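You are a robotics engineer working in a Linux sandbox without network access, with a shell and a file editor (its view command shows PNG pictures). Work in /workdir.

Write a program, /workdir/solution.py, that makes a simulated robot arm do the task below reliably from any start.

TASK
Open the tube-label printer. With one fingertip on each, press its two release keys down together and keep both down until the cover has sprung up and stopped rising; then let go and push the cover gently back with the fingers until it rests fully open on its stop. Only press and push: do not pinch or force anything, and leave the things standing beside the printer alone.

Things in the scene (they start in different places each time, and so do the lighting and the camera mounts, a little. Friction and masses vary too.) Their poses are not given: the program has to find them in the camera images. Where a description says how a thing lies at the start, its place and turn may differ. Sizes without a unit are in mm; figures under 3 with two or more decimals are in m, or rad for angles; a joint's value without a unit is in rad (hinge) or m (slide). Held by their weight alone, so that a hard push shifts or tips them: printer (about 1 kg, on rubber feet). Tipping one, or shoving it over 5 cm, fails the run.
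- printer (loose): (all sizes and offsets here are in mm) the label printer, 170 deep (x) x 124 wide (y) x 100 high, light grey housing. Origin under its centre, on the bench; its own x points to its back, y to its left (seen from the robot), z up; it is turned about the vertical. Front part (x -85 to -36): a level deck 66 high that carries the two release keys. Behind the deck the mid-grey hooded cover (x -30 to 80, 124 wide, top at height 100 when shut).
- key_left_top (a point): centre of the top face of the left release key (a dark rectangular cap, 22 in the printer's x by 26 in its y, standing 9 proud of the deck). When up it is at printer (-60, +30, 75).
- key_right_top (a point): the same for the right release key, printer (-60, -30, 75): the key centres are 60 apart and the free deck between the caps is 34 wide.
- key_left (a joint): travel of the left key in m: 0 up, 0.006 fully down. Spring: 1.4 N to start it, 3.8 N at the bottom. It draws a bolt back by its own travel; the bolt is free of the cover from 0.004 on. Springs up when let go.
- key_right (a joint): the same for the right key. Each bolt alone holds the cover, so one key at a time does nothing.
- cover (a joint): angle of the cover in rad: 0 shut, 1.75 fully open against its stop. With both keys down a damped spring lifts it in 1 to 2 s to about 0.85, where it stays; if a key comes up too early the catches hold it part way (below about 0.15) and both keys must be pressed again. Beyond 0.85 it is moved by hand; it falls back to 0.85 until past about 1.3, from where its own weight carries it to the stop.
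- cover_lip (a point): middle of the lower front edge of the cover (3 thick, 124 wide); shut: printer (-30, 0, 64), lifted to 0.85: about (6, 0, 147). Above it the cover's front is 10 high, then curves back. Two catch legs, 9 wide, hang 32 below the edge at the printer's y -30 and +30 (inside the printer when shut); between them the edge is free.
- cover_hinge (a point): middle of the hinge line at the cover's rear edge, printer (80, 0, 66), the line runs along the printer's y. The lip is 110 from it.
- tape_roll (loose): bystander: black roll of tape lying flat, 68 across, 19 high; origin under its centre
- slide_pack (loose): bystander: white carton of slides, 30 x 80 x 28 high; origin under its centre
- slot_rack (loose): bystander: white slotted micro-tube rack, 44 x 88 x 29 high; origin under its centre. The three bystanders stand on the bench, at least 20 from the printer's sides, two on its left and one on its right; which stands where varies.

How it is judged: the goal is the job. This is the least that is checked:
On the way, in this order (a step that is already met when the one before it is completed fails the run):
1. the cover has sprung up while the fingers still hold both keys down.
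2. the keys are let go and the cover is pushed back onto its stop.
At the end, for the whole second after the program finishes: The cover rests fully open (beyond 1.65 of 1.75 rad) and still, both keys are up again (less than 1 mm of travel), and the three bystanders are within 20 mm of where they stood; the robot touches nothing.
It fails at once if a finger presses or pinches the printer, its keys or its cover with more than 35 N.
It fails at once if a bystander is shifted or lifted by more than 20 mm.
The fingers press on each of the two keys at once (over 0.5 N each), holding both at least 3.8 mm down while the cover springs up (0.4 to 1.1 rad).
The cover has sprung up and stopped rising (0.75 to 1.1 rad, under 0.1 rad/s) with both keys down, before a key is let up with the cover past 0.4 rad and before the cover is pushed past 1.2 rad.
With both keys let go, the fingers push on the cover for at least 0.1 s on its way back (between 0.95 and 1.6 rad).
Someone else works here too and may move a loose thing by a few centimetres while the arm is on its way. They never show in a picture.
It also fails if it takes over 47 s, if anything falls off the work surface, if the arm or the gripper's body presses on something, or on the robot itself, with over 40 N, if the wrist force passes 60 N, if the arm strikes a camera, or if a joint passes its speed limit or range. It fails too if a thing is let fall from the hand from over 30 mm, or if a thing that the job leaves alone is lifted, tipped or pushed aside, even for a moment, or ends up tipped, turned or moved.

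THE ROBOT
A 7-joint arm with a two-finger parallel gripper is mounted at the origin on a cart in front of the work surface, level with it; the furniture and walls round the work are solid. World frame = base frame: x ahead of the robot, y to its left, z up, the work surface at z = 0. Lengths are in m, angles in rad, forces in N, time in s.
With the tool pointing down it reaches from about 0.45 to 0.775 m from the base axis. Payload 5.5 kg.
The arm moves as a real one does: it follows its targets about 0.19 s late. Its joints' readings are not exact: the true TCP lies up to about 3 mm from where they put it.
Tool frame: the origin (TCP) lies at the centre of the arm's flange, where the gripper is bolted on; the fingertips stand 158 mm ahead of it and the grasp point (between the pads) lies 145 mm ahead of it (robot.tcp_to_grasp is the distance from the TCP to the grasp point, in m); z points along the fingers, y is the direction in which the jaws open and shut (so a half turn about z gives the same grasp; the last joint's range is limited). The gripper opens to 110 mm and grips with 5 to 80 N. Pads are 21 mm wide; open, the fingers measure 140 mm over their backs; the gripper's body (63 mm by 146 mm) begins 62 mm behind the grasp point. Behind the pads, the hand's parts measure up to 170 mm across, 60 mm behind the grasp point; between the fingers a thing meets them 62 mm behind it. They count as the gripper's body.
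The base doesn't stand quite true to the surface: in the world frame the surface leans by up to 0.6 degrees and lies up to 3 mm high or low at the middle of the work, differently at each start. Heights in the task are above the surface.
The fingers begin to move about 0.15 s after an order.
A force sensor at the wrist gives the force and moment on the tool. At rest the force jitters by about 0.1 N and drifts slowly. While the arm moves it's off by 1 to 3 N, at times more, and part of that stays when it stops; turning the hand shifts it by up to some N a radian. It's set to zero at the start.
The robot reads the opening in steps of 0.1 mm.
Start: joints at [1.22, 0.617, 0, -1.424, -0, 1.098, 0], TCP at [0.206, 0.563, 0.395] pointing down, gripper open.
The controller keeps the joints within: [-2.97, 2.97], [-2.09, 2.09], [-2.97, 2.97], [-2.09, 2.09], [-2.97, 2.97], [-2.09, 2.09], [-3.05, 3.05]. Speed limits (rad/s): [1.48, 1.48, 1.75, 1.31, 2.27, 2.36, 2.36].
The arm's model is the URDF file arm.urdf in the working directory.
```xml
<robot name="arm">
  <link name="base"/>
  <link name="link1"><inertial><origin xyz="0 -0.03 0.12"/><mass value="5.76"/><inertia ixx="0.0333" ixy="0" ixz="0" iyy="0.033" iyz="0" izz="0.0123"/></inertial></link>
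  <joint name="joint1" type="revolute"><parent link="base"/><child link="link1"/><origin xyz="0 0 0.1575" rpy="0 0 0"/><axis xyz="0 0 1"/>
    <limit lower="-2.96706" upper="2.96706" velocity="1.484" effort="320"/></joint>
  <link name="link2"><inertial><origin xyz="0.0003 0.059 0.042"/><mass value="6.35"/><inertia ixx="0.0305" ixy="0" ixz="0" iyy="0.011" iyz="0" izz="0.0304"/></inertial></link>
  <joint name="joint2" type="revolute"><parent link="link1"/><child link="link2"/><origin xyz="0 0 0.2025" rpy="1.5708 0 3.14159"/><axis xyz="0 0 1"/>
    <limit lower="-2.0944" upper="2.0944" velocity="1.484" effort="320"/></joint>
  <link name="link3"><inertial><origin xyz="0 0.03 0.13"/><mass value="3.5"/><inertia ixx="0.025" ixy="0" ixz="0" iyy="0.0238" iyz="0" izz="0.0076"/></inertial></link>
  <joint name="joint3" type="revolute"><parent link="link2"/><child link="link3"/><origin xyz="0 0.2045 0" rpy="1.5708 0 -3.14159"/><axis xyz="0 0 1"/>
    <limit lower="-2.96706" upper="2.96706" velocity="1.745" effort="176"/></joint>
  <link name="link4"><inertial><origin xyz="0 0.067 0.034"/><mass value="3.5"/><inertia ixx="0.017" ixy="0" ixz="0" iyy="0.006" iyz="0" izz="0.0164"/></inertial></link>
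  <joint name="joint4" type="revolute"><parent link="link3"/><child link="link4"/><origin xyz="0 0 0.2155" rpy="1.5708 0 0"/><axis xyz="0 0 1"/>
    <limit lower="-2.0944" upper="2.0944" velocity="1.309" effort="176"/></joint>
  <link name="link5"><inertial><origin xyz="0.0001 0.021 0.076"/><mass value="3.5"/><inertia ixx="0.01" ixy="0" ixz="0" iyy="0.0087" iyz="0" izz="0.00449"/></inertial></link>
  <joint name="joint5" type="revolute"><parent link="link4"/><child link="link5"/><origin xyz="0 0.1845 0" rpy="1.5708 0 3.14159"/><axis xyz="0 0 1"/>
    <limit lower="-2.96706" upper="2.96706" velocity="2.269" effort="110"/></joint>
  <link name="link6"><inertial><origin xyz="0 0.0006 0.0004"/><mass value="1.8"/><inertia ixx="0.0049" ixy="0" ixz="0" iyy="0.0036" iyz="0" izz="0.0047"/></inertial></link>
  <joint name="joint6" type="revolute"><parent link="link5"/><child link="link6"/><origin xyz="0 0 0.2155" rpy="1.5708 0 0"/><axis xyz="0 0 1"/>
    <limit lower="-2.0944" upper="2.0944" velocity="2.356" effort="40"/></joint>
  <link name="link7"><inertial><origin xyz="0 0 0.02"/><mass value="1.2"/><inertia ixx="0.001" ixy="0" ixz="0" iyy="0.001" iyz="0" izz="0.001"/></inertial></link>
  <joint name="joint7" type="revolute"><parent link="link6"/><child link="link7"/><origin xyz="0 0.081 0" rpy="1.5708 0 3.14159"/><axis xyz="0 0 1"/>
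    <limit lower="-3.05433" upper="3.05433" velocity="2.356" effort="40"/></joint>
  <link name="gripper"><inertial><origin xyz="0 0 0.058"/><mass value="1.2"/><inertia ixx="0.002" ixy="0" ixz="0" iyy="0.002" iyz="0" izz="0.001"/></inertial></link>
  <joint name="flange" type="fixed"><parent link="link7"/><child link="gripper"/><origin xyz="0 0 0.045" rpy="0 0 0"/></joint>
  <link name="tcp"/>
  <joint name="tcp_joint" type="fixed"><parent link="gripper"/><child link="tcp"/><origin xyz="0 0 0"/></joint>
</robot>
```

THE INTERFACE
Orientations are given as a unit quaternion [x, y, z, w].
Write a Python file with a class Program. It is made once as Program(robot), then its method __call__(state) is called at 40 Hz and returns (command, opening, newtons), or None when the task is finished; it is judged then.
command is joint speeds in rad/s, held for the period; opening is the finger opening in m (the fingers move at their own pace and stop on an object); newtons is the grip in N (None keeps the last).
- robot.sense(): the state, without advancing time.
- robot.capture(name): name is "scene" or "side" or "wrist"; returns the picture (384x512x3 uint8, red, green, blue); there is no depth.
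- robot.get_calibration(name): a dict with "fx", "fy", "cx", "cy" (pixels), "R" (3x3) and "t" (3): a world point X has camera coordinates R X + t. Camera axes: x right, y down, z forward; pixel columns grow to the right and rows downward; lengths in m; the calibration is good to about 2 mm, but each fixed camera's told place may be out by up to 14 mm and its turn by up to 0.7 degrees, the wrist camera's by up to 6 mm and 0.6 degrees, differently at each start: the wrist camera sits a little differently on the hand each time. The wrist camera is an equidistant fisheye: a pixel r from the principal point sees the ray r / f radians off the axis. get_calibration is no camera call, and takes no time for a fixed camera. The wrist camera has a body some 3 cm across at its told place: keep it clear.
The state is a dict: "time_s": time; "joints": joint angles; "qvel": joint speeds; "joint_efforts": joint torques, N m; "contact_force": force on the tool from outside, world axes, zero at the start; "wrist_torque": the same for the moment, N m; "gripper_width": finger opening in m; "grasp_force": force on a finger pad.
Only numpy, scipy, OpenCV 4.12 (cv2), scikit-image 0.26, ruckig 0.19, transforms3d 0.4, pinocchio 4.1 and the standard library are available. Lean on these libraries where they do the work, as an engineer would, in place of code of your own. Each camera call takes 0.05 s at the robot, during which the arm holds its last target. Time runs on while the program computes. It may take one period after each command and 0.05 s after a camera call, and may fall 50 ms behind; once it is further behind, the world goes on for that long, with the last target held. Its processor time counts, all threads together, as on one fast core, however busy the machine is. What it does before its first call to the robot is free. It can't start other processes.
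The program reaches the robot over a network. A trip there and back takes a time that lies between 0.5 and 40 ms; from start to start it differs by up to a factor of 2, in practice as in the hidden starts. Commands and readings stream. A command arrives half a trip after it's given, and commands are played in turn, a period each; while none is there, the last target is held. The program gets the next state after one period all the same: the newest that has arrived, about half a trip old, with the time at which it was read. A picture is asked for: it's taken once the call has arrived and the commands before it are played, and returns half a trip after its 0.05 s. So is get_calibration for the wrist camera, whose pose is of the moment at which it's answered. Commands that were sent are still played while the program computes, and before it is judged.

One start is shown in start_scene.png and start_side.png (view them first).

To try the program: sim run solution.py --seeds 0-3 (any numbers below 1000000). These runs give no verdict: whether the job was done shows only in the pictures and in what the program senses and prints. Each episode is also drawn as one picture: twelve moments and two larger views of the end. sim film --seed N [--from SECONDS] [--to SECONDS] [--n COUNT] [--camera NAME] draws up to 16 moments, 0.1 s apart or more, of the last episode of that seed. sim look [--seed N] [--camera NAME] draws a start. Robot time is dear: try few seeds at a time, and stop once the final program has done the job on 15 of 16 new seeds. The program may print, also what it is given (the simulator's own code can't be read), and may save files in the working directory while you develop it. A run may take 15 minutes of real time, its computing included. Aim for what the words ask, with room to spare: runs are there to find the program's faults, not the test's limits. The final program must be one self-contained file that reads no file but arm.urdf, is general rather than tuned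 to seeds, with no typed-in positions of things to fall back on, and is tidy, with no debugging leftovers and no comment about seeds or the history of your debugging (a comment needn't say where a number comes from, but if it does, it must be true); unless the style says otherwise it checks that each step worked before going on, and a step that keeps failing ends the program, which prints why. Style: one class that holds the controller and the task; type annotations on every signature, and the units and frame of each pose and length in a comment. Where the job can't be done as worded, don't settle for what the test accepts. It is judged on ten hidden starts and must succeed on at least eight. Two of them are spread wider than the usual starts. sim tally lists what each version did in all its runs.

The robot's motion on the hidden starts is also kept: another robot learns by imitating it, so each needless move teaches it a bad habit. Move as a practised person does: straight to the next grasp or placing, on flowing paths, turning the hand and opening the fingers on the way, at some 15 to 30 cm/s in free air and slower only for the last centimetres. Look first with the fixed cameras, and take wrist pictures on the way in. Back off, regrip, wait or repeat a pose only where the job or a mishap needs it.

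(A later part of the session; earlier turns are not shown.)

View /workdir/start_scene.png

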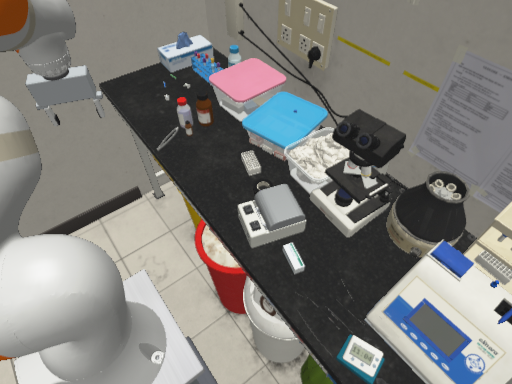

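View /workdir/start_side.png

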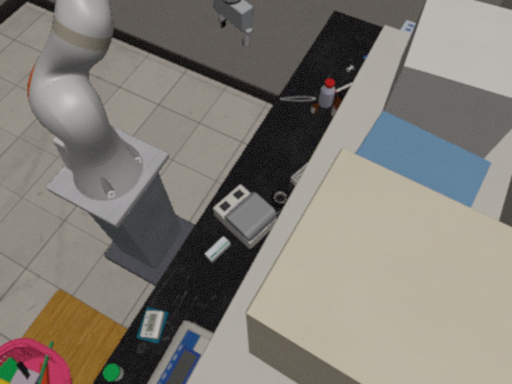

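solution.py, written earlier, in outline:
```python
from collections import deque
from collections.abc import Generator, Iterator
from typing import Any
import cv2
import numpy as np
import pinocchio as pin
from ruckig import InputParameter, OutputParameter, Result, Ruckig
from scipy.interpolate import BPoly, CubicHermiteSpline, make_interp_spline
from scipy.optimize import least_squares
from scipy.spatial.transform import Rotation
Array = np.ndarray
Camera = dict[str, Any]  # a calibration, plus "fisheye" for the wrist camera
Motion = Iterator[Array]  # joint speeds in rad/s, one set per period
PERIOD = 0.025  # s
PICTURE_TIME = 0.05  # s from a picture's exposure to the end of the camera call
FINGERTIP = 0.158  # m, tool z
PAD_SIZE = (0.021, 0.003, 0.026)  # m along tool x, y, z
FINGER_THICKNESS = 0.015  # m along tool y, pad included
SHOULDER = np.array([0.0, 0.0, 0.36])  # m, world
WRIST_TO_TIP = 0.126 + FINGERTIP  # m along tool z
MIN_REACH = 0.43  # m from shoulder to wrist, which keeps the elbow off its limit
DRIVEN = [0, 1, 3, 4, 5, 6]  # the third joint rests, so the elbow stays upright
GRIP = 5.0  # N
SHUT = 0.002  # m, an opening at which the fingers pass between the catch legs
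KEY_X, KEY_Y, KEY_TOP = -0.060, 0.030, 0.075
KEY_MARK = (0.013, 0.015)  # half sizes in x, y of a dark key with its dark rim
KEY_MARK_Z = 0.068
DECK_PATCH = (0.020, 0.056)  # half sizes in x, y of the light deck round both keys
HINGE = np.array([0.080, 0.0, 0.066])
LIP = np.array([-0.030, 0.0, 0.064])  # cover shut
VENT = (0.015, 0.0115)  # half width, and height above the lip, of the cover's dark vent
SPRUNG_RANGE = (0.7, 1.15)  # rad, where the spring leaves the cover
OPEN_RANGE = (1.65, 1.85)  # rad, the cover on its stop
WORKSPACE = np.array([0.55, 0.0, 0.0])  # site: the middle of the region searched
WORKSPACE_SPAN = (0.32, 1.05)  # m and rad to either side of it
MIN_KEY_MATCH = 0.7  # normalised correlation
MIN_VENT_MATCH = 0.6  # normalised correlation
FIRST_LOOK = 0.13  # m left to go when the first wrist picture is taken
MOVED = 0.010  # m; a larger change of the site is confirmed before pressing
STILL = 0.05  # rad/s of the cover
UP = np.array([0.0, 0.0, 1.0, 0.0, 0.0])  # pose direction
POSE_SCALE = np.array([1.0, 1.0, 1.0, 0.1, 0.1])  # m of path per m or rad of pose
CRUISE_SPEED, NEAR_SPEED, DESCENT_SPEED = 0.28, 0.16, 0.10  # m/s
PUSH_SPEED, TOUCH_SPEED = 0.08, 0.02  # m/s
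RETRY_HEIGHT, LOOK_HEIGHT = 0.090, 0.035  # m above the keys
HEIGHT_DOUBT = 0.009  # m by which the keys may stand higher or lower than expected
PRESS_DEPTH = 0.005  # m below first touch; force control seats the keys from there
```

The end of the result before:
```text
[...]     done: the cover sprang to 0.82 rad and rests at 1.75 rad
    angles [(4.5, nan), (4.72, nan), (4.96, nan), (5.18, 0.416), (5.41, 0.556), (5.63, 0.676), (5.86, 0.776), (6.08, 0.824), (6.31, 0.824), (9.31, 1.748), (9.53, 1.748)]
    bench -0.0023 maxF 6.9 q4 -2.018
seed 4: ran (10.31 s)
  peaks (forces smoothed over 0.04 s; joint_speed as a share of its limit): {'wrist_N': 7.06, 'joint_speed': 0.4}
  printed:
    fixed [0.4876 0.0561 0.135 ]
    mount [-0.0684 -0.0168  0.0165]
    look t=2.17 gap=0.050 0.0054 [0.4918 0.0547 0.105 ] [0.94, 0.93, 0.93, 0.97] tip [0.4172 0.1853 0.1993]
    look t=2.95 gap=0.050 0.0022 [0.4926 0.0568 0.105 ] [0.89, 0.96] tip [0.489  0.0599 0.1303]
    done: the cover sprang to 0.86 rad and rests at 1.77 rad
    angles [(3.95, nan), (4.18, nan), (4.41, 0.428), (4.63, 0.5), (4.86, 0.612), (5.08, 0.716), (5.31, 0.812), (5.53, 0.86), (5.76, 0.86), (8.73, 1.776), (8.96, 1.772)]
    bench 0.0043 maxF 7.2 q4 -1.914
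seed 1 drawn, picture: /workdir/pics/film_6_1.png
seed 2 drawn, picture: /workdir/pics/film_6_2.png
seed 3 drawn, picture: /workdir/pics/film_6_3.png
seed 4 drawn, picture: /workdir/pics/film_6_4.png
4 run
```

```bash
cd /workdir; cat > dev/an3.py <<'E'
import pickle,cv2,numpy as np,glob,sys
sys.path.insert(0,'.'); import solution as S
np.set_printoptions(precision=1,suppress=True,linewidth=200)
p=S.Program(None); rows=[]
for f in sorted(glob.glob('dev/w_*.pkl'))[-4:]:
    d=pickle.load(open(f,'rb')); print(f,d['site'])
    P=d['pics']; rows.append(np.hstack([P[j][0] for j in(0,1,10,-1)]))
cv2.imwrite('dev/m.png',np.vstack(rows))
for i,(st,u,o,q) in enumerate(d['log']):
    if i%3==0 or 3.3<st['time_s']<4.3:
        m=p.pose_of(st['joints']); c,s=np.cos(d['site'][2]),np.sin(d['site'][2])
        loc=lambda u:np.array([c*(u[0]-d['site'][0])+s*(u[1]-d['site'][1])-.06,-s*(u[0]-d['site'][0])+c*(u[1]-d['site'][1]),u[2]-d['bz'],u[4]/10])*1e3
        print('%.2f'%st['time_s'],loc(u),loc(m),st['contact_force'],round(st['gripper_width']*1e3,1),o)
E
python dev/an3.py
```

View /workdir/dev/m.png

```text
dev/w_1799225604170734578.pkl [0.5 0.1 0.1]
dev/w_1799225604601543307.pkl [ 0.5 -0.   0.2]
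dev/w_1799225605395752585.pkl [ 0.5 -0.  -0.3]
dev/w_1799225621272418581.pkl [ 0.4  0.1 -0.1]
0.00 [-340.   395.5  235.7    0.2] [-340.1  395.5  235.7    0.2] [0. 0. 0.] 110.5 0.045
0.23 [-339.5  394.7  235.6    0.2] [-340.   395.5  235.7    0.2] [-0.  -0.1 -0.1] 110.5 0.045
0.30 [-337.2  391.5  235.4    0.2] [-340.   395.5  235.7    0.2] [-0.2  0.2  0.1] 110.5 0.045
0.38 [-332.6  385.1  235.     0.2] [-339.5  394.7  235.6    0.2] [-0.9  0.6 -0.2] 93.5 0.045
0.45 [-325.9  375.7  234.3    0.1] [-337.9  392.4  235.4    0.2] [-1.1  1.3  0.3] 65.1 0.045
0.53 [-316.9  363.1  233.5    0.1] [-334.6  387.8  235.1    0.2] [-1.1  2.5  0.6] 49.2 0.045
0.60 [-306.   347.8  232.4    0.1] [-329.3  380.6  234.6    0.2] [-0.9  1.8  0.2] 45.9 0.045
0.68 [-294.3  331.4  231.2    0.1] [-321.9  370.5  234.     0.2] [-1.6  1.6 -0.8] 45.2 0.045
0.75 [-282.5  314.9  230.     0.1] [-312.5  357.8  233.1    0.2] [-0.   1.6 -2.1] 45.0 0.045
0.82 [-270.8  298.4  228.7    0.1] [-301.9  343.3  232.1    0.1] [-0.8  0.4 -0.4] 45.0 0.045
0.90 [-259.   282.   227.3    0.1] [-290.7  327.9  231.     0.1] [-0.3  0.7 -0. ] 45.0 0.045
0.97 [-247.2  265.5  225.8    0.1] [-279.1  311.9  229.8    0.1] [ 1.  -0.3 -0.5] 45.0 0.045
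1.05 [-235.5  249.   224.2    0.1] [-267.5  295.6  228.5    0.1] [-1.6 -0.1  1.6] 45.0 0.045
1.12 [-223.7  232.6  222.5    0.1] [-255.8  279.2  227.     0.1] [-1.2 -0.1 -0.4] 45.0 0.045
1.20 [-212.   216.1  220.6    0.1] [-244.   262.8  225.5    0.1] [-0.1  0.1 -0.7] 45.0 0.045
1.27 [-200.3  199.7  218.5    0.1] [-232.2  246.3  223.8    0.1] [0.2 1.1 1.2] 45.0 0.045
1.35 [-188.6  183.3  216.2    0.1] [-220.5  229.9  222.1    0.1] [-0.3  0.1  0.9] 45.0 0.045
1.43 [-176.9  166.9  213.7    0.1] [-208.8  213.5  220.1    0.1] [ 2.3  0.9 -0.8] 45.0 0.045
1.50 [-165.2  150.5  210.8    0.1] [-197.1  197.   217.9    0.1] [-0.4 -0.1 -0.2] 45.0 0.045
1.57 [-153.5  134.2  207.6    0.1] [-185.4  180.6  215.5    0.1] [-0.6  1.4 -1.2] 45.0 0.045
1.65 [-141.9  117.9  203.9    0. ] [-173.7  164.3  212.8    0.1] [-1.3  2.1 -0.3] 45.0 0.045
1.73 [-130.4  101.7  199.7    0. ] [-162.   147.9  209.9    0.1] [-1.8 -0.3  0.1] 45.0 0.045
1.80 [-118.9   85.7  194.9    0. ] [-150.4  131.7  206.5    0.1] [-1.4  1.3  2. ] 45.0 0.045
1.88 [-107.6   69.7  189.3    0. ] [-138.9  115.5  202.6    0.1] [-0.2  1.1  2.4] 45.0 0.045
2.00 [-96.7  54.  182.9   0. ] [-121.6   90.8  195.8    0. ] [-0.1 -0.2 -0.6] 45.0 0.045
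2.08 [-87.   39.6 175.6   0. ] [-112.9   78.6  191.8    0.1] [0.3 1.1 0.6] 45.0 0.045
2.15 [-78.7  27.  167.2   0. ] [-103.6   65.2  186.6    0. ] [ 0.   2.1 -0.1] 45.0 0.045
2.23 [-72.   16.6 157.6   0. ] [-94.2  51.6 180.3   0. ] [2.2 0.8 0.1] 45.0 0.045
2.30 [-67.    8.7 146.9   0. ] [-85.6  38.6 172.9   0. ] [ 1.5 -0.   0.9] 45.0 0.045
2.38 [-63.8   3.5 135.9   0. ] [-78.1  27.1 164.2   0. ] [ 0.2 -0.3  1.7] 45.0 0.045
2.45 [-62.    0.6 125.5   0. ] [-72.   17.6 154.6   0. ] [-0.  -2.1  0.8] 45.0 0.045
2.52 [-61.2  -0.7 116.2   0. ] [-67.6  10.4 144.3   0. ] [-0.4  0.1  1.3] 45.0 0.045
2.60 [-61.   -1.  108.4  -0. ] [-64.6   5.4 134.1   0. ] [-0.5 -0.   0.4] 45.0 0.045
2.73 [-60.8  -0.8 100.9  -0. ] [-62.    0.9 118.3  -0. ] [-0.5 -0.8 -0.4] 45.0 0.045
2.81 [-60.4  -0.4  93.9  -0. ] [-61.4  -0.  112.1  -0. ] [-0.6 -0.3  0.9] 45.0 0.045
2.88 [-60.1  -0.1  88.6  -0. ] [-61.   -0.4 105.8  -0. ] [-0.8  0.4  0.4] 45.0 0.045
2.96 [-60.   -0.   84.9  -0. ] [-60.6  -0.3  99.4  -0. ] [-1.4 -0.3 -0.1] 45.0 0.045
3.03 [-60.   -0.   82.9  -0. ] [-60.3  -0.2  93.8  -0. ] [ 0.  -0.2 -0.4] 45.0 0.045
3.11 [-60.    0.   81.4   0. ] [-60.2  -0.1  89.2  -0. ] [-0.2 -0.4 -0.6] 45.0 0.045
3.18 [-60.    0.   79.9   0. ] [-60.1  -0.   85.9  -0. ] [-0.3  0.1 -0.3] 45.0 0.045
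3.26 [-60.    0.   78.4   0. ] [-60.   -0.1  83.5  -0. ] [ 0.   0.3 -0.4] 45.0 0.045
3.31 [-60.    0.   77.4   0. ] [-60.1  -0.   82.1  -0. ] [-0.5  0.4 -0.2] 45.0 0.045
3.33 [-60.    0.   76.9   0. ] [-60.   -0.   81.5  -0. ] [-0.6  0.1 -0.4] 45.0 0.045
3.36 [-60.    0.   76.4   0. ] [-60.   -0.   80.9   0. ] [-1.   0.1 -0.1] 45.0 0.045
3.38 [-60.    0.   75.9   0. ] [-60.    0.   80.3  -0. ] [-0.4 -0.3 -0.1] 45.0 0.045
3.41 [-60.    0.   75.4   0. ] [-60.   -0.   79.8   0. ] [-0.1 -0.1  0.2] 45.0 0.045
3.43 [-60.    0.   74.9   0. ] [-60.    0.   79.2  -0. ] [-0.3  0.   0.4] 45.0 0.045
3.46 [-60.    0.   74.4   0. ] [-60.   -0.   78.7   0. ] [-0.5 -0.   0.4] 45.0 0.045
3.48 [-60.    0.   73.9   0. ] [-60.   -0.   78.2   0. ] [-0.2  0.2 -0. ] 45.0 0.045
3.51 [-60.    0.   73.4   0. ] [-60.   -0.   77.7   0. ] [-0.8  0.1  0.1] 45.0 0.045
3.53 [-60.    0.   72.9   0. ] [-60.    0.   77.2   0. ] [-1.2  0.2  0. ] 45.0 0.045
3.56 [-60.    0.   72.4   0. ] [-60.    0.   76.6   0. ] [-0.5  0.  -0.3] 45.0 0.045
3.58 [-60.    0.   71.9   0. ] [-60.    0.   76.1   0. ] [-0.5 -0.  -0.4] 45.0 0.045
3.61 [-60.    0.   71.4   0. ] [-60.    0.   75.6   0. ] [-0.3  0.2 -0.3] 45.0 0.045
3.63 [-60.    0.   70.9   0. ] [-60.   -0.   75.1   0. ] [-0.7  0.1  3.3] 45.0 0.045
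3.66 [-60.    0.   70.4   0. ] [-60.    0.   74.6  -0. ] [-1.3 -0.2  3.7] 45.0 0.045
3.68 [-60.    0.   70.1   0. ] [-60.   -0.   74.2  -0. ] [-1.5 -0.2  4. ] 45.0 0.045
3.71 [-60.    0.   70.1   0. ] [-60.    0.   73.6  -0. ] [-1.5 -0.1  4.6] 45.0 0.045
3.73 [-60.    0.   70.1   0. ] [-60.   -0.   73.2  -0. ] [-1.5  0.   5. ] 45.0 0.045
3.76 [-60.    0.   70.1   0. ] [-60.    0.   72.7  -0. ] [-1.1 -0.1  3.7] 45.0 0.045
3.78 [-60.    0.   70.1   0. ] [-60.    0.   72.2   0. ] [-1.3  0.3  4.8] 45.0 0.045
3.86 [-60.    0.   70.1   0. ] [-60.    0.   71.3  -0. ] [-1.7  0.1  5.4] 45.0 0.045
3.88 [-60.    0.   70.1   0. ] [-60.    0.   71.1  -0. ] [-1.7 -0.1  5.7] 45.0 0.045
3.91 [-60.    0.   70.1   0. ] [-60.    0.   70.9  -0. ] [-2.1 -0.   6. ] 45.0 0.045
3.93 [-60.    0.   70.1   0. ] [-60.    0.   70.7  -0. ] [-2.2 -0.   5.8] 45.0 0.045
3.96 [-60.    0.   70.1   0. ] [-60.    0.   70.6  -0. ] [-2. -0.  6.] 45.0 0.045
3.98 [-60.    0.   70.1   0. ] [-60.   -0.   70.5  -0. ] [-2.   0.1  6.3] 45.0 0.045
4.01 [-60.   0.  70.   0.] [-60.    0.   70.5  -0. ] [-2.1  0.1  6.2] 45.0 0.045
4.08 [-60.   0.  70.   0.] [-60.    0.   70.3  -0. ] [-2.  -0.2  6.6] 45.0 0.045
4.11 [-60.   0.  70.   0.] [-60.    0.   70.3  -0. ] [-1.8 -0.   6.5] 45.0 0.045
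4.13 [-60.   0.  70.   0.] [-60.    0.   70.2  -0. ] [-2.  -0.1  6.4] 45.0 0.045
4.16 [-60.   0.  70.   0.] [-60.    0.   70.2  -0. ] [-2.1 -0.1  6.6] 45.0 0.045
4.18 [-60.   0.  70.   0.] [-60.    0.   70.2  -0. ] [-2.  -0.2  6.5] 45.0 0.045
4.21 [-60.   0.  70.   0.] [-60.    0.   70.2  -0. ] [-2.  -0.2  6.6] 45.0 0.045
4.23 [-60.   0.  70.   0.] [-60.   -0.   70.2  -0. ] [-2.  -0.3  6.6] 45.0 0.045
4.31 [-60.   0.  70.   0.] [-60.   -0.   70.1  -0. ] [-2.1 -0.2  6.7] 45.0 0.045
4.38 [-60.   0.  70.   0.] [-60.    0.   70.1  -0. ] [-2.  -0.1  6.6] 45.0 0.045
4.46 [-60.    0.   69.9   0. ] [-60.    0.   70.1  -0. ] [-2.2 -0.2  6.8] 45.0 0.045
4.58 [-60.    0.   69.9   0. ] [-60.    0.   70.1  -0. ] [-2.1 -0.1  6.7] 45.0 0.045
4.66 [-60.    0.   69.9   0. ] [-60.   0.  70.  -0.] [-2.1 -0.2  6.5] 45.0 0.045
4.78 [-60.    0.   69.9   0. ] [-60.   0.  70.  -0.] [-2.1 -0.   6.6] 45.0 0.045
4.86 [-60.    0.   69.9   0. ] [-60.   0.  70.  -0.] [-2.2 -0.   6.7] 45.0 0.045
4.98 [-60.    0.   69.8   0. ] [-60.   0.  70.  -0.] [-2.3 -0.3  6.8] 45.0 0.045
5.06 [-60.    0.   69.8   0. ] [-60.   0.  70.  -0.] [-2.1 -0.1  6.9] 45.0 0.045
5.13 [-60.    0.   69.8   0. ] [-60.  -0.  70.  -0.] [-2.  -0.   6.7] 45.0 0.045
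5.26 [-60.    0.   69.8   0. ] [-60.    0.   69.9  -0. ] [-2.2 -0.1  6.9] 45.0 0.045
5.33 [-60.    0.   69.8   0. ] [-60.    0.   69.9   0. ] [-2.3  0.   6.7] 45.0 0.045
5.46 [-60.    0.   69.7   0. ] [-60.    0.   69.9  -0. ] [-2.2 -0.1  6.7] 45.0 0.045
5.53 [-60.    0.   69.7   0. ] [-60.    0.   69.9  -0. ] [-2.1 -0.2  7.1] 45.0 0.045
5.66 [-60.    0.   69.7   0. ] [-60.    0.   69.8  -0. ] [-2.3 -0.1  7. ] 45.0 0.045
5.73 [-60.    0.   69.7   0. ] [-60.    0.   69.8  -0. ] [-2.2 -0.1  6.9] 45.0 0.045
5.81 [-60.    0.   69.7   0. ] [-60.    0.   69.8  -0. ] [-2.3 -0.1  6.9] 45.0 0.045
5.94 [-60.    0.   69.6   0. ] [-60.    0.   69.8  -0. ] [-2.3 -0.1  6.9] 45.0 0.045
6.02 [-60.    0.   69.6   0. ] [-60.   -0.   69.8   0. ] [-2.2 -0.   6.9] 45.0 0.045
6.14 [-60.    0.   69.6   0. ] [-60.   -0.   69.8  -0. ] [-2.3 -0.1  6.9] 45.0 0.045
6.22 [-60.    0.   69.6   0. ] [-60.    0.   69.7  -0. ] [-2.3 -0.1  6.9] 45.0 0.045
6.34 [-60.    0.   69.6   0. ] [-60.   -0.   69.7  -0. ] [-2.4 -0.   7. ] 45.0 0.045
6.42 [-60.    0.   69.6   0. ] [-60.   -0.   69.7  -0. ] [-2.3 -0.2  7.1] 45.0 0.045
6.49 [-60.    0.   69.5   0. ] [-60.    0.   69.7  -0. ] [-2.4 -0.2  7. ] 45.0 0.045
6.62 [-60.    0.   69.5   0. ] [-60.    0.   69.7  -0. ] [-2.3 -0.2  7.1] 45.0 0.045
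6.69 [-60.    0.   69.5   0. ] [-60.   -0.   69.6  -0. ] [-2.3 -0.1  7.3] 45.0 0.045
6.82 [-60.    0.   69.5   0. ] [-60.    0.1  69.6  -0. ] [-2.3 -0.1  7. ] 45.0 0.045
6.89 [-60.    0.   69.5   0. ] [-60.    0.   69.6  -0. ] [-2.4 -0.2  7.2] 45.0 0.045
7.02 [-60.    0.   69.4   0. ] [-60.    0.   69.6  -0. ] [-2.2 -0.1  7.1] 45.0 0.045
7.09 [-60.    0.   69.4   0. ] [-60.    0.   69.6  -0. ] [-2.3 -0.1  7.1] 45.0 0.045
7.17 [-60.    0.   69.4   0. ] [-60.    0.   69.6  -0. ] [-2.3 -0.2  7.1] 45.0 0.045
7.29 [-60.    0.   69.4   0. ] [-60.    0.   69.5  -0. ] [-2.2 -0.3  7.1] 45.0 0.045
7.37 [-60.    0.   69.4   0. ] [-60.    0.   69.5  -0. ] [-2.4 -0.2  7.3] 45.0 0.045
7.49 [-60.    0.   69.4   0. ] [-60.    0.   69.5  -0. ] [-2.3 -0.2  7.1] 45.0 0.045
7.57 [-60.    0.   69.3   0. ] [-60.    0.   69.5  -0. ] [-2.5 -0.1  7.2] 45.0 0.045
7.69 [-60.    0.   69.3   0. ] [-60.    0.   69.5  -0. ] [-2.4 -0.2  7.1] 45.0 0.045
7.77 [-60.    0.   69.3   0. ] [-60.    0.   69.5  -0. ] [-2.4 -0.1  7.3] 45.0 0.045
7.84 [-60.    0.   69.3   0. ] [-60.    0.   69.4  -0. ] [-2.4 -0.1  7.4] 45.0 0.045
7.97 [-60.    0.   70.3   0. ] [-60.    0.   69.4  -0. ] [-2.2 -0.2  7.2] 45.0 0.045
8.04 [-60.    0.   74.5   0. ] [-60.   -0.   69.5  -0. ] [-2.6 -0.3  6.9] 45.0 0.045
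8.12 [-60.    0.   82.6   0. ] [-60.   -0.   70.5  -0. ] [-1.6  0.1  5.6] 45.0 0.045
8.19 [-60.    0.   93.7   0. ] [-60.    0.   73.4  -0. ] [-0.7  0.6  1.8] 45.0 0.045
8.27 [-60.    0.  105.7   0. ] [-60.   -0.   79.1  -0. ] [-0.9  0.1 -1.3] 45.0 0.045
8.34 [-60.    0.  117.7   0. ] [-60.   -0.   87.5  -0. ] [-0.5 -0.6 -1.1] 45.0 0.045
8.42 [-60.    0.  129.2   0. ] [-59.9   0.   97.6  -0. ] [-0.1  0.   0.7] 45.0 0.045
8.49 [-60.    0.  139.2   0. ] [-59.8   0.1 108.7  -0. ] [ 0.1  0.5 -1. ] 45.0 0.045
8.57 [-60.    0.  147.4   0. ] [-59.7   0.1 119.8   0. ] [-0.5  0.4 -0.3] 45.0 0.045
8.64 [-60.   0. 154.   0.] [-59.7   0.1 130.2   0. ] [-0.8  0.3  0.5] 45.0 0.045
8.72 [-60.    0.  158.8   0. ] [-59.7   0.1 139.4   0. ] [-0.5 -0.1  0.1] 45.0 0.045
8.79 [-60.   0. 162.   0.] [-59.7   0.1 147.1   0. ] [ 0.2 -0.1  0.3] 45.0 0.045
8.87 [-60.    0.  163.5   0. ] [-59.8   0.1 153.2   0. ] [-0.8 -0.5  0.6] 45.0 0.045
8.94 [-60.    0.  163.7   0. ] [-59.8   0.1 157.8   0. ] [-1.   0.1  0.2] 45.0 0.045
9.12 [-60.    0.  163.3   0. ] [-59.9   0.  162.6   0. ] [-0.6  0.2  0.3] 45.0 0.045
9.20 [-60.    0.  160.3   0. ] [-60.    0.  163.1   0. ] [-0.3  0.1  0.4] 45.0 0.045
9.28 [-60.    0.  153.6   0. ] [-59.9   0.  162.9   0. ] [-0.4  0.2  0.8] 45.0 0.045
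9.35 [-60.    0.  143.4   0. ] [-59.9   0.  160.9   0. ] [-0.7 -0.4  1.3] 45.0 0.045
9.43 [-60.    0.  131.9   0. ] [-59.8   0.  156.1   0. ] [-0.6  0.5  1.3] 45.0 0.045
9.50 [-60.    0.  121.5   0. ] [-59.8   0.1 148.7   0. ] [-0.6  0.1  0.2] 45.0 0.045
9.57 [-60.    0.  112.8   0. ] [-59.8   0.1 139.4   0. ] [-0.2  1.1  1.4] 45.0 0.045
9.65 [-60.   -0.  105.3  -0. ] [-59.8   0.1 129.8   0. ] [-0.2 -0.6 -0.2] 45.0 0.045
9.78 [-60.   -0.   97.8  -0. ] [-59.9   0.  116.1  -0. ] [-0.6 -0.3  0.4] 45.0 0.045
9.85 [-60.   -0.   91.5  -0. ] [-59.9   0.  109.7  -0. ] [-0.3 -0.2  0.8] 45.0 0.045
9.93 [-60.   -0.   86.8  -0. ] [-59.9   0.  103.2   0. ] [-0.6  0.1 -0.3] 45.0 0.045
10.00 [-60.   -0.   83.9  -0. ] [-59.9   0.   97.   -0. ] [ 0.1  0.4 -0.5] 45.0 0.045
10.07 [-60.    0.   82.2   0. ] [-59.9   0.   91.7  -0. ] [ 0.2  0.  -0.3] 45.0 0.045
10.15 [-60.    0.   80.7   0. ] [-60.   -0.   87.7  -0. ] [-0.3 -0.1  0.3] 45.0 0.045
10.22 [-60.    0.   79.2   0. ] [-60.    0.   84.8  -0. ] [-0.1 -0.1  0.1] 45.0 0.045
10.30 [-60.    0.   77.7   0. ] [-60.   -0.   82.6  -0. ] [ 0.3 -0.4  0.1] 45.0 0.045
10.38 [-60.    0.   76.2   0. ] [-60.    0.   80.8  -0. ] [-0.1 -0.   0.2] 45.0 0.045
10.45 [-60.    0.   74.7   0. ] [-60.    0.   79.1   0. ] [-0.4  0.1  0.8] 45.0 0.045
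10.53 [-60.    0.   73.2   0. ] [-60.    0.   77.5   0. ] [-0.4 -0.3  0.2] 45.0 0.045
10.60 [-60.    0.   71.7   0. ] [-60.  -0.  76.   0.] [0.2 0.  0.1] 45.0 0.045
10.68 [-60.    0.   70.2   0. ] [-60.   -0.   74.5   0. ] [-1.3 -0.3  3.4] 45.0 0.045
10.75 [-60.   0.  70.   0.] [-60.    0.1  73.    0. ] [-1.3  0.1  4.3] 45.0 0.045
10.88 [-60.   0.  70.   0.] [-60.   -0.   71.1  -0. ] [-1.7 -0.   5.9] 45.0 0.045
10.95 [-60.    0.   69.9   0. ] [-60.   -0.   70.6  -0. ] [-1.6  0.1  6.4] 45.0 0.045
11.03 [-60.    0.   69.9   0. ] [-60.    0.   70.3  -0. ] [-1.9 -0.2  6.6] 45.0 0.045
11.15 [-60.    0.   69.9   0. ] [-60.    0.   70.1  -0. ] [-1.9 -0.1  6.5] 45.0 0.045
11.22 [-60.    0.   69.9   0. ] [-60.   0.  70.  -0.] [-2.  -0.2  6.8] 45.0 0.045
11.35 [-60.    0.   69.8   0. ] [-60.   0.  70.  -0.] [-1.9 -0.2  6.6] 45.0 0.045
11.43 [-60.    0.   69.8   0. ] [-60.  -0.  70.  -0.] [-1.8 -0.1  6.7] 45.0 0.045
11.55 [-60.    0.   69.8   0. ] [-60.    0.   69.9  -0. ] [-1.9 -0.2  6.9] 45.0 0.045
11.62 [-60.    0.   69.8   0. ] [-60.   0.  70.  -0.] [-2.  -0.2  6.7] 45.0 0.045
11.70 [-60.    0.   69.8   0. ] [-60.    0.   69.9  -0. ] [-2.  -0.3  6.8] 45.0 0.045
11.82 [-60.    0.   69.7   0. ] [-60.    0.   69.9  -0. ] [-2.  -0.3  6.8] 45.0 0.045
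11.90 [-60.    0.   69.7   0. ] [-60.    0.   69.9  -0. ] [-2.1 -0.1  6.9] 45.0 0.045
12.03 [-60.    0.   69.7   0. ] [-60.    0.   69.9  -0. ] [-1.9 -0.3  6.8] 45.0 0.045
12.10 [-60.    0.   69.7   0. ] [-60.    0.   69.8  -0. ] [-2.  -0.2  6.8] 45.0 0.045
12.22 [-60.    0.   69.7   0. ] [-60.    0.   69.8   0. ] [-2.  -0.3  7. ] 45.0 0.045
12.30 [-60.    0.   69.6   0. ] [-60.    0.   69.8  -0. ] [-2. -0.  7.] 45.0 0.045
12.38 [-60.    0.   69.6   0. ] [-60.   -0.   69.8  -0. ] [-2.  -0.3  6.9] 45.0 0.045
12.51 [-60.    0.   69.6   0. ] [-60.    0.   69.8  -0. ] [-2.  -0.2  7.1] 45.0 0.045
12.58 [-60.    0.   69.6   0. ] [-60.    0.   69.7  -0. ] [-2.  -0.2  6.8] 45.0 0.045
12.71 [-60.    0.   69.6   0. ] [-60.   -0.   69.7  -0. ] [-2.  -0.3  7.3] 45.0 0.045
12.78 [-60.    0.   69.5   0. ] [-60.   -0.   69.7  -0. ] [-2.1 -0.2  7.1] 45.0 0.045
12.91 [-60.    0.   69.5   0. ] [-60.    0.   69.7  -0. ] [-2.1 -0.2  7. ] 45.0 0.045
12.98 [-60.    0.   69.5   0. ] [-60.    0.   69.7  -0. ] [-2.  -0.3  7.1] 45.0 0.045
13.06 [-60.    0.   69.5   0. ] [-60.    0.   69.6  -0. ] [-2.2 -0.3  7.2] 45.0 0.045
13.18 [-60.    0.   69.5   0. ] [-60.    0.   69.6  -0. ] [-2.1 -0.2  7.2] 45.0 0.045
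13.26 [-60.    0.   69.5   0. ] [-60.    0.   69.6  -0. ] [-2.1 -0.2  7.1] 45.0 0.045
13.38 [-60.    0.   69.4   0. ] [-60.    0.   69.6  -0. ] [-2.1 -0.   7.2] 45.0 0.045
13.46 [-60.    0.   69.4   0. ] [-60.   -0.   69.6  -0. ] [-2.  -0.2  7.2] 45.0 0.045
13.58 [-60.    0.   69.4   0. ] [-60.    0.   69.6  -0. ] [-2.3 -0.3  7.2] 45.0 0.045
13.66 [-60.    0.   69.4   0. ] [-60.    0.   69.5  -0. ] [-2.1 -0.2  7.2] 45.0 0.045
13.73 [-60.    0.   69.4   0. ] [-60.    0.   69.5  -0. ] [-2.1 -0.2  7.1] 45.0 0.045
13.86 [-60.    0.   69.4   0. ] [-60.   -0.   69.5  -0. ] [-2.1 -0.1  7.1] 45.0 0.045
13.93 [-60.    0.   69.3   0. ] [-60.    0.   69.5  -0. ] [-2.1 -0.2  7.3] 45.0 0.045
14.06 [-60.    0.   69.3   0. ] [-60.    0.   69.5  -0. ] [-2.  -0.2  7. ] 45.0 0.045
14.13 [-60.    0.   69.3   0. ] [-60.    0.   69.4  -0. ] [-2.2 -0.2  7.2] 45.0 0.045
14.26 [-60.    0.   69.3   0. ] [-60.    0.   69.4  -0. ] [-2.2 -0.4  7.3] 45.0 0.045
14.33 [-60.    0.   69.3   0. ] [-60.    0.   69.4  -0. ] [-2.1 -0.4  7.2] 45.0 0.045
14.41 [-60.    0.   69.3   0. ] [-60.    0.   69.4  -0. ] [-2.2 -0.2  7. ] 45.0 0.045
14.53 [-60.    0.   69.2   0. ] [-60.    0.   69.4  -0. ] [-2.2 -0.3  7.3] 45.0 0.045
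14.61 [-60.    0.   69.2   0. ] [-60.    0.   69.4  -0. ] [-2.3 -0.2  7.3] 45.0 0.045
14.74 [-60.    0.   69.2   0. ] [-60.    0.   69.3  -0. ] [-2.3 -0.3  7.4] 45.0 0.045
14.82 [-60.    0.   69.2   0. ] [-60.   -0.   69.3  -0. ] [-2.2 -0.4  7.3] 45.0 0.045
14.94 [-60.    0.   69.3   0. ] [-60.    0.   69.3  -0. ] [-2.3 -0.2  7.4] 45.0 0.045
15.02 [-60.    0.   71.1   0. ] [-60.    0.   69.3  -0. ] [-2.2 -0.5  7.4] 45.0 0.045
15.09 [-60.    0.   76.6   0. ] [-60.    0.   69.6  -0. ] [-2.1 -0.4  6.7] 45.0 0.045
15.17 [-60.    0.   85.9   0. ] [-60.   -0.   71.1  -0. ] [-1.5 -0.3  4.4] 45.0 0.045
15.24 [-60.    0.   97.6   0. ] [-60.   -0.   74.9  -0. ] [-0.2 -0.2  0.6] 45.0 0.045
15.32 [-60.    0.  109.6   0. ] [-60.    0.   81.5  -0. ] [-0.5  0.6 -2. ] 45.0 0.045
15.39 [-60.    0.  121.5   0. ] [-60.    0.   90.6  -0. ] [ 0.3 -0.3 -0. ] 45.0 0.045
15.47 [-60.    0.  132.6   0. ] [-59.8   0.1 101.2  -0. ] [-0.8 -0.3 -0.4] 45.0 0.045
15.54 [-60.   0. 142.   0.] [-59.7   0.1 112.3   0. ] [-1.   0.1  0.1] 45.0 0.045
15.62 [-60.    0.  149.7   0. ] [-59.7   0.1 123.3   0. ] [-0.8 -0.1  0.4] 45.0 0.045
15.69 [-60.    0.  155.7   0. ] [-59.7   0.1 133.3   0. ] [-0.6  0.4 -0.5] 45.0 0.045
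15.77 [-60.    0.  160.1   0. ] [-59.8   0.1 142.    0. ] [-0.2  0.8 -0.9] 45.0 0.045
15.84 [-60.    0.  162.7   0. ] [-59.8   0.1 149.3   0. ] [-0.5 -0.4  0.4] 45.0 0.045
15.92 [-60.    0.  163.7   0. ] [-59.8   0.1 154.9   0. ] [0.  0.1 0.5] 45.0 0.045
15.99 [-60.    0.  163.7   0. ] [-59.9   0.1 158.8   0. ] [-0.4 -0.3  0.6] 45.0 0.045
16.17 [-60.    0.  162.7   0. ] [-60.    0.  162.7   0. ] [-0.4  0.3  0.4] 45.0 0.045
16.24 [-60.    0.  158.5   0. ] [-59.9   0.  163.1   0. ] [-0.5  0.1  0.5] 45.0 0.045
16.32 [-60.    0.  150.5   0. ] [-59.9   0.  162.4   0. ] [-0.1  0.3  1.1] 45.0 0.045
16.39 [-60.    0.  139.6   0. ] [-59.8   0.1 159.6   0. ] [-0.1  0.3  1.4] 45.0 0.045
16.47 [-60.    0.  128.3   0. ] [-59.8   0.1 153.9   0. ] [-0.6  0.2  0.2] 45.0 0.045
16.54 [-60.    0.  118.5   0. ] [-59.8   0.1 145.7   0. ] [-1.  -0.4  0.3] 45.0 0.045
16.62 [-60.    0.  110.3   0. ] [-59.8   0.1 136.2   0. ] [ 0.4 -0.2  0.1] 45.0 0.045
16.74 [-60.    0.  102.8  -0. ] [-59.8   0.1 120.8  -0. ] [-0.3  1.  -0.9] 45.0 0.045
16.82 [-60.    0.   95.5  -0. ] [-59.9   0.  114.   -0. ] [-0.5  0.6 -0.5] 45.0 0.045
16.89 [-60.    0.   89.8  -0. ] [-59.9   0.1 107.6   0. ] [0.3 0.1 0.3] 45.0 0.045
16.97 [-60.    0.   85.7  -0. ] [-59.9   0.1 101.1   0. ] [-0.6 -0.6  1.2] 45.0 0.045
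17.04 [-60.   -0.   83.3  -0. ] [-59.9   0.   95.1  -0. ] [-0.4 -0.1 -0.4] 45.0 0.045
17.12 [-60.    0.   81.7   0. ] [-60.   -0.   90.2  -0. ] [-0.3  0.1 -0.7] 45.0 0.045
17.19 [-60.    0.   80.2   0. ] [-60.   -0.   86.6  -0. ] [-0.4  0.6 -1. ] 45.0 0.045
17.27 [-60.    0.   78.7   0. ] [-60.   0.  84.  -0.] [-0.4 -0.4 -0.5] 45.0 0.045
17.34 [-60.    0.   77.2   0. ] [-60.  -0.  82.  -0.] [-0.5 -0.4 -0.8] 45.0 0.045
17.42 [-60.    0.   75.7   0. ] [-60.    0.   80.2  -0. ] [-0.5 -0.1 -0.2] 45.0 0.045
17.49 [-60.    0.   74.2   0. ] [-60.   -0.   78.6   0. ] [-0.1 -0.1  0. ] 45.0 0.045
17.57 [-60.    0.   72.7   0. ] [-60.   0.  77.   0.] [-0.5  0.2  0.1] 45.0 0.045
17.64 [-60.    0.   71.2   0. ] [-60.    0.   75.5   0. ] [-0.7  0.1 -0. ] 45.0 0.045
17.72 [-60.   0.  70.   0.] [-60.   0.  74.   0.] [-0.9  0.3  3.6] 45.0 0.045
17.79 [-60.   0.  70.   0.] [-60.    0.   72.6   0. ] [-1.3 -0.1  4.6] 45.0 0.045
17.92 [-60.   0.  70.   0.] [-60.    0.   70.9  -0. ] [-1.4  0.1  6. ] 45.0 0.045
17.99 [-60.    0.   69.9   0. ] [-60.    0.   70.5  -0. ] [-1.9 -0.1  6.3] 45.0 0.045
18.12 [-60.    0.   69.9   0. ] [-60.    0.   70.2  -0. ] [-1.8 -0.2  6.7] 45.0 0.045
18.19 [-60.    0.   69.9   0. ] [-60.    0.   70.1  -0. ] [-2.  -0.2  6.9] 45.0 0.045
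18.27 [-60.    0.   69.9   0. ] [-60.    0.   70.1  -0. ] [-2.  -0.2  6.7] 45.0 0.045
18.39 [-60.    0.   69.9   0. ] [-60.   0.  70.  -0.] [-1.9 -0.3  6.6] 45.0 0.045
18.47 [-60.    0.   69.8   0. ] [-60.  -0.  70.  -0.] [-2.1 -0.3  7.1] 45.0 0.045
18.59 [-60.    0.   69.8   0. ] [-60.   0.  70.  -0.] [-2.2 -0.2  6.9] 45.0 0.045
18.67 [-60.    0.   69.8   0. ] [-60.    0.   69.9  -0. ] [-2.1 -0.3  6.9] 45.0 0.045
18.79 [-60.    0.   69.8   0. ] [-60.    0.   69.9  -0. ] [-2.2 -0.3  6.9] 45.0 0.045
18.87 [-60.    0.   69.8   0. ] [-60.    0.   69.9  -0. ] [-2.  -0.3  6.9] 45.0 0.045
18.94 [-60.    0.   69.7   0. ] [-60.   -0.   69.9  -0. ] [-2.1 -0.3  6.9] 45.0 0.045
19.07 [-60.    0.   69.7   0. ] [-60.    0.   69.9  -0. ] [-2.  -0.4  6.9] 45.0 0.045
19.15 [-60.    0.   69.7   0. ] [-60.    0.   69.9  -0. ] [-2.1 -0.3  6.8] 45.0 0.045
19.27 [-60.    0.   69.7   0. ] [-60.   -0.   69.8  -0. ] [-2.1 -0.3  6.9] 45.0 0.045
19.35 [-60.    0.   69.7   0. ] [-60.    0.   69.8  -0. ] [-2.2 -0.2  6.9] 45.0 0.045
19.48 [-60.    0.   69.7   0. ] [-60.    0.   69.8  -0. ] [-2.1 -0.2  7. ] 45.0 0.045
19.55 [-60.    0.   69.6   0. ] [-60.    0.   69.8  -0. ] [-2.1 -0.2  7. ] 45.0 0.045
19.62 [-60.    0.   69.6   0. ] [-60.    0.   69.8   0. ] [-2.2 -0.4  7. ] 45.0 0.045
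19.75 [-60.    0.   69.6   0. ] [-60.    0.   69.8  -0. ] [-2.2 -0.3  7.2] 45.0 0.045
19.82 [-60.    0.   69.6   0. ] [-60.    0.   69.7  -0. ] [-2.2 -0.3  7.1] 45.0 0.045
19.95 [-60.    0.   69.6   0. ] [-60.    0.   69.7   0. ] [-2.2 -0.2  7.1] 45.0 0.045
20.02 [-60.    0.   69.5   0. ] [-60.    0.   69.7  -0. ] [-2.2 -0.2  7. ] 45.0 0.045
20.15 [-60.    0.   69.5   0. ] [-60.   -0.   69.7  -0. ] [-2.3 -0.4  7.1] 45.0 0.045
20.23 [-60.    0.   69.5   0. ] [-60.   -0.   69.7  -0. ] [-2.1 -0.2  7.4] 45.0 0.045
20.30 [-60.    0.   69.5   0. ] [-60.    0.   69.7  -0. ] [-2.2 -0.3  6.9] 45.0 0.045
20.43 [-60.    0.   69.5   0. ] [-60.    0.   69.6  -0. ] [-2.  -0.2  7.1] 45.0 0.045
20.50 [-60.    0.   69.5   0. ] [-60.   -0.   69.6  -0. ] [-2.2 -0.2  7.1] 45.0 0.045
20.62 [-60.    0.   69.4   0. ] [-60.    0.1  69.6  -0. ] [-2.2 -0.4  7. ] 45.0 0.045
20.70 [-60.    0.   69.4   0. ] [-60.    0.   69.6  -0. ] [-2.1 -0.2  7.2] 45.0 0.045
20.82 [-60.    0.   69.4   0. ] [-60.    0.   69.6  -0. ] [-2.2 -0.2  7.3] 45.0 0.045
20.90 [-60.    0.   69.4   0. ] [-60.    0.   69.6  -0. ] [-2.2 -0.5  7.2] 45.0 0.045
20.98 [-60.    0.   69.4   0. ] [-60.    0.   69.5  -0. ] [-2.1 -0.3  7.1] 45.0 0.045
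21.10 [-60.    0.   69.4   0. ] [-60.    0.   69.5  -0. ] [-2.3 -0.4  7.3] 45.0 0.045
21.18 [-60.    0.   69.3   0. ] [-60.    0.   69.5  -0. ] [-2.1 -0.2  7.3] 45.0 0.045
21.31 [-60.    0.   69.3   0. ] [-60.    0.   69.5  -0. ] [-2.2 -0.4  7.4] 45.0 0.045
21.38 [-60.    0.   69.3   0. ] [-60.    0.   69.5  -0. ] [-2.2 -0.4  7.3] 45.0 0.045
21.51 [-60.    0.   69.3   0. ] [-60.   -0.   69.4  -0. ] [-2.3 -0.4  7.2] 45.0 0.045
21.58 [-60.    0.   69.3   0. ] [-60.   -0.   69.4  -0. ] [-2.2 -0.3  7.3] 45.0 0.045
21.66 [-60.    0.   69.3   0. ] [-60.    0.   69.4  -0. ] [-2.2 -0.3  7.2] 45.0 0.045
21.78 [-60.    0.   69.3   0. ] [-60.   -0.   69.4  -0. ] [-2.3 -0.3  7.3] 45.0 0.045
21.86 [-60.    0.   69.2   0. ] [-60.    0.   69.4  -0. ] [-2.3 -0.2  7.4] 45.0 0.045
21.98 [-60.    0.   69.7   0. ] [-60.    0.   69.4  -0. ] [-2.3 -0.2  7.4] 45.0 0.045
22.06 [-60.    0.   72.6   0. ] [-60.   -0.   69.4  -0. ] [-2.3 -0.4  7. ] 45.0 0.045
22.13 [-60.   -0.   79.4   0. ] [-60.   -0.   69.9  -0. ] [-1.6 -0.1  5.8] 45.0 0.045
22.21 [-60.    0.   89.7   0. ] [-60.    0.   72.1  -0. ] [-0.6 -0.   3.5] 45.0 0.045
22.28 [-60.    0.  101.6   0. ] [-60.   -0.   76.8  -0. ] [-0.1 -0.  -0.7] 45.0 0.045
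22.36 [-60.    0.  113.6   0. ] [-60.    0.   84.4  -0. ] [-0.6 -0.5 -1. ] 45.0 0.045
22.43 [-60.    0.  125.5   0. ] [-59.9   0.   94.   -0. ] [ 0.4 -0.3 -0.2] 45.0 0.045
22.51 [-60.   0. 136.   0.] [-59.8   0.1 104.9  -0. ] [-0.5 -1.1  0.2] 45.0 0.045
22.58 [-60.    0.  144.8   0. ] [-59.7   0.1 116.1   0. ] [1.3 0.8 1. ] 45.0 0.045
22.66 [-60.    0.  151.9   0. ] [-59.7   0.1 126.8   0. ] [-0.1 -1.1  1.2] 45.0 0.045
22.73 [-60.    0.  157.4   0. ] [-59.7   0.1 136.4   0. ] [-0.3 -1.   0.7] 45.0 0.045
22.81 [-60.   -0.  161.1   0. ] [-59.7   0.1 144.6   0. ] [-0.2  0.2  0.9] 45.0 0.045
22.88 [-60.    0.  163.2   0. ] [-59.8   0.1 151.3   0. ] [-0.3  0.3  0.7] 45.0 0.045
22.96 [-60.    0.  163.7   0. ] [-59.8   0.1 156.4   0. ] [-0.   0.3  1.4] 45.0 0.045
23.08 [-60.    0.  163.7   0. ] [-59.9   0.  161.3   0. ] [-0.3  0.5  0.1] 45.0 0.045
```

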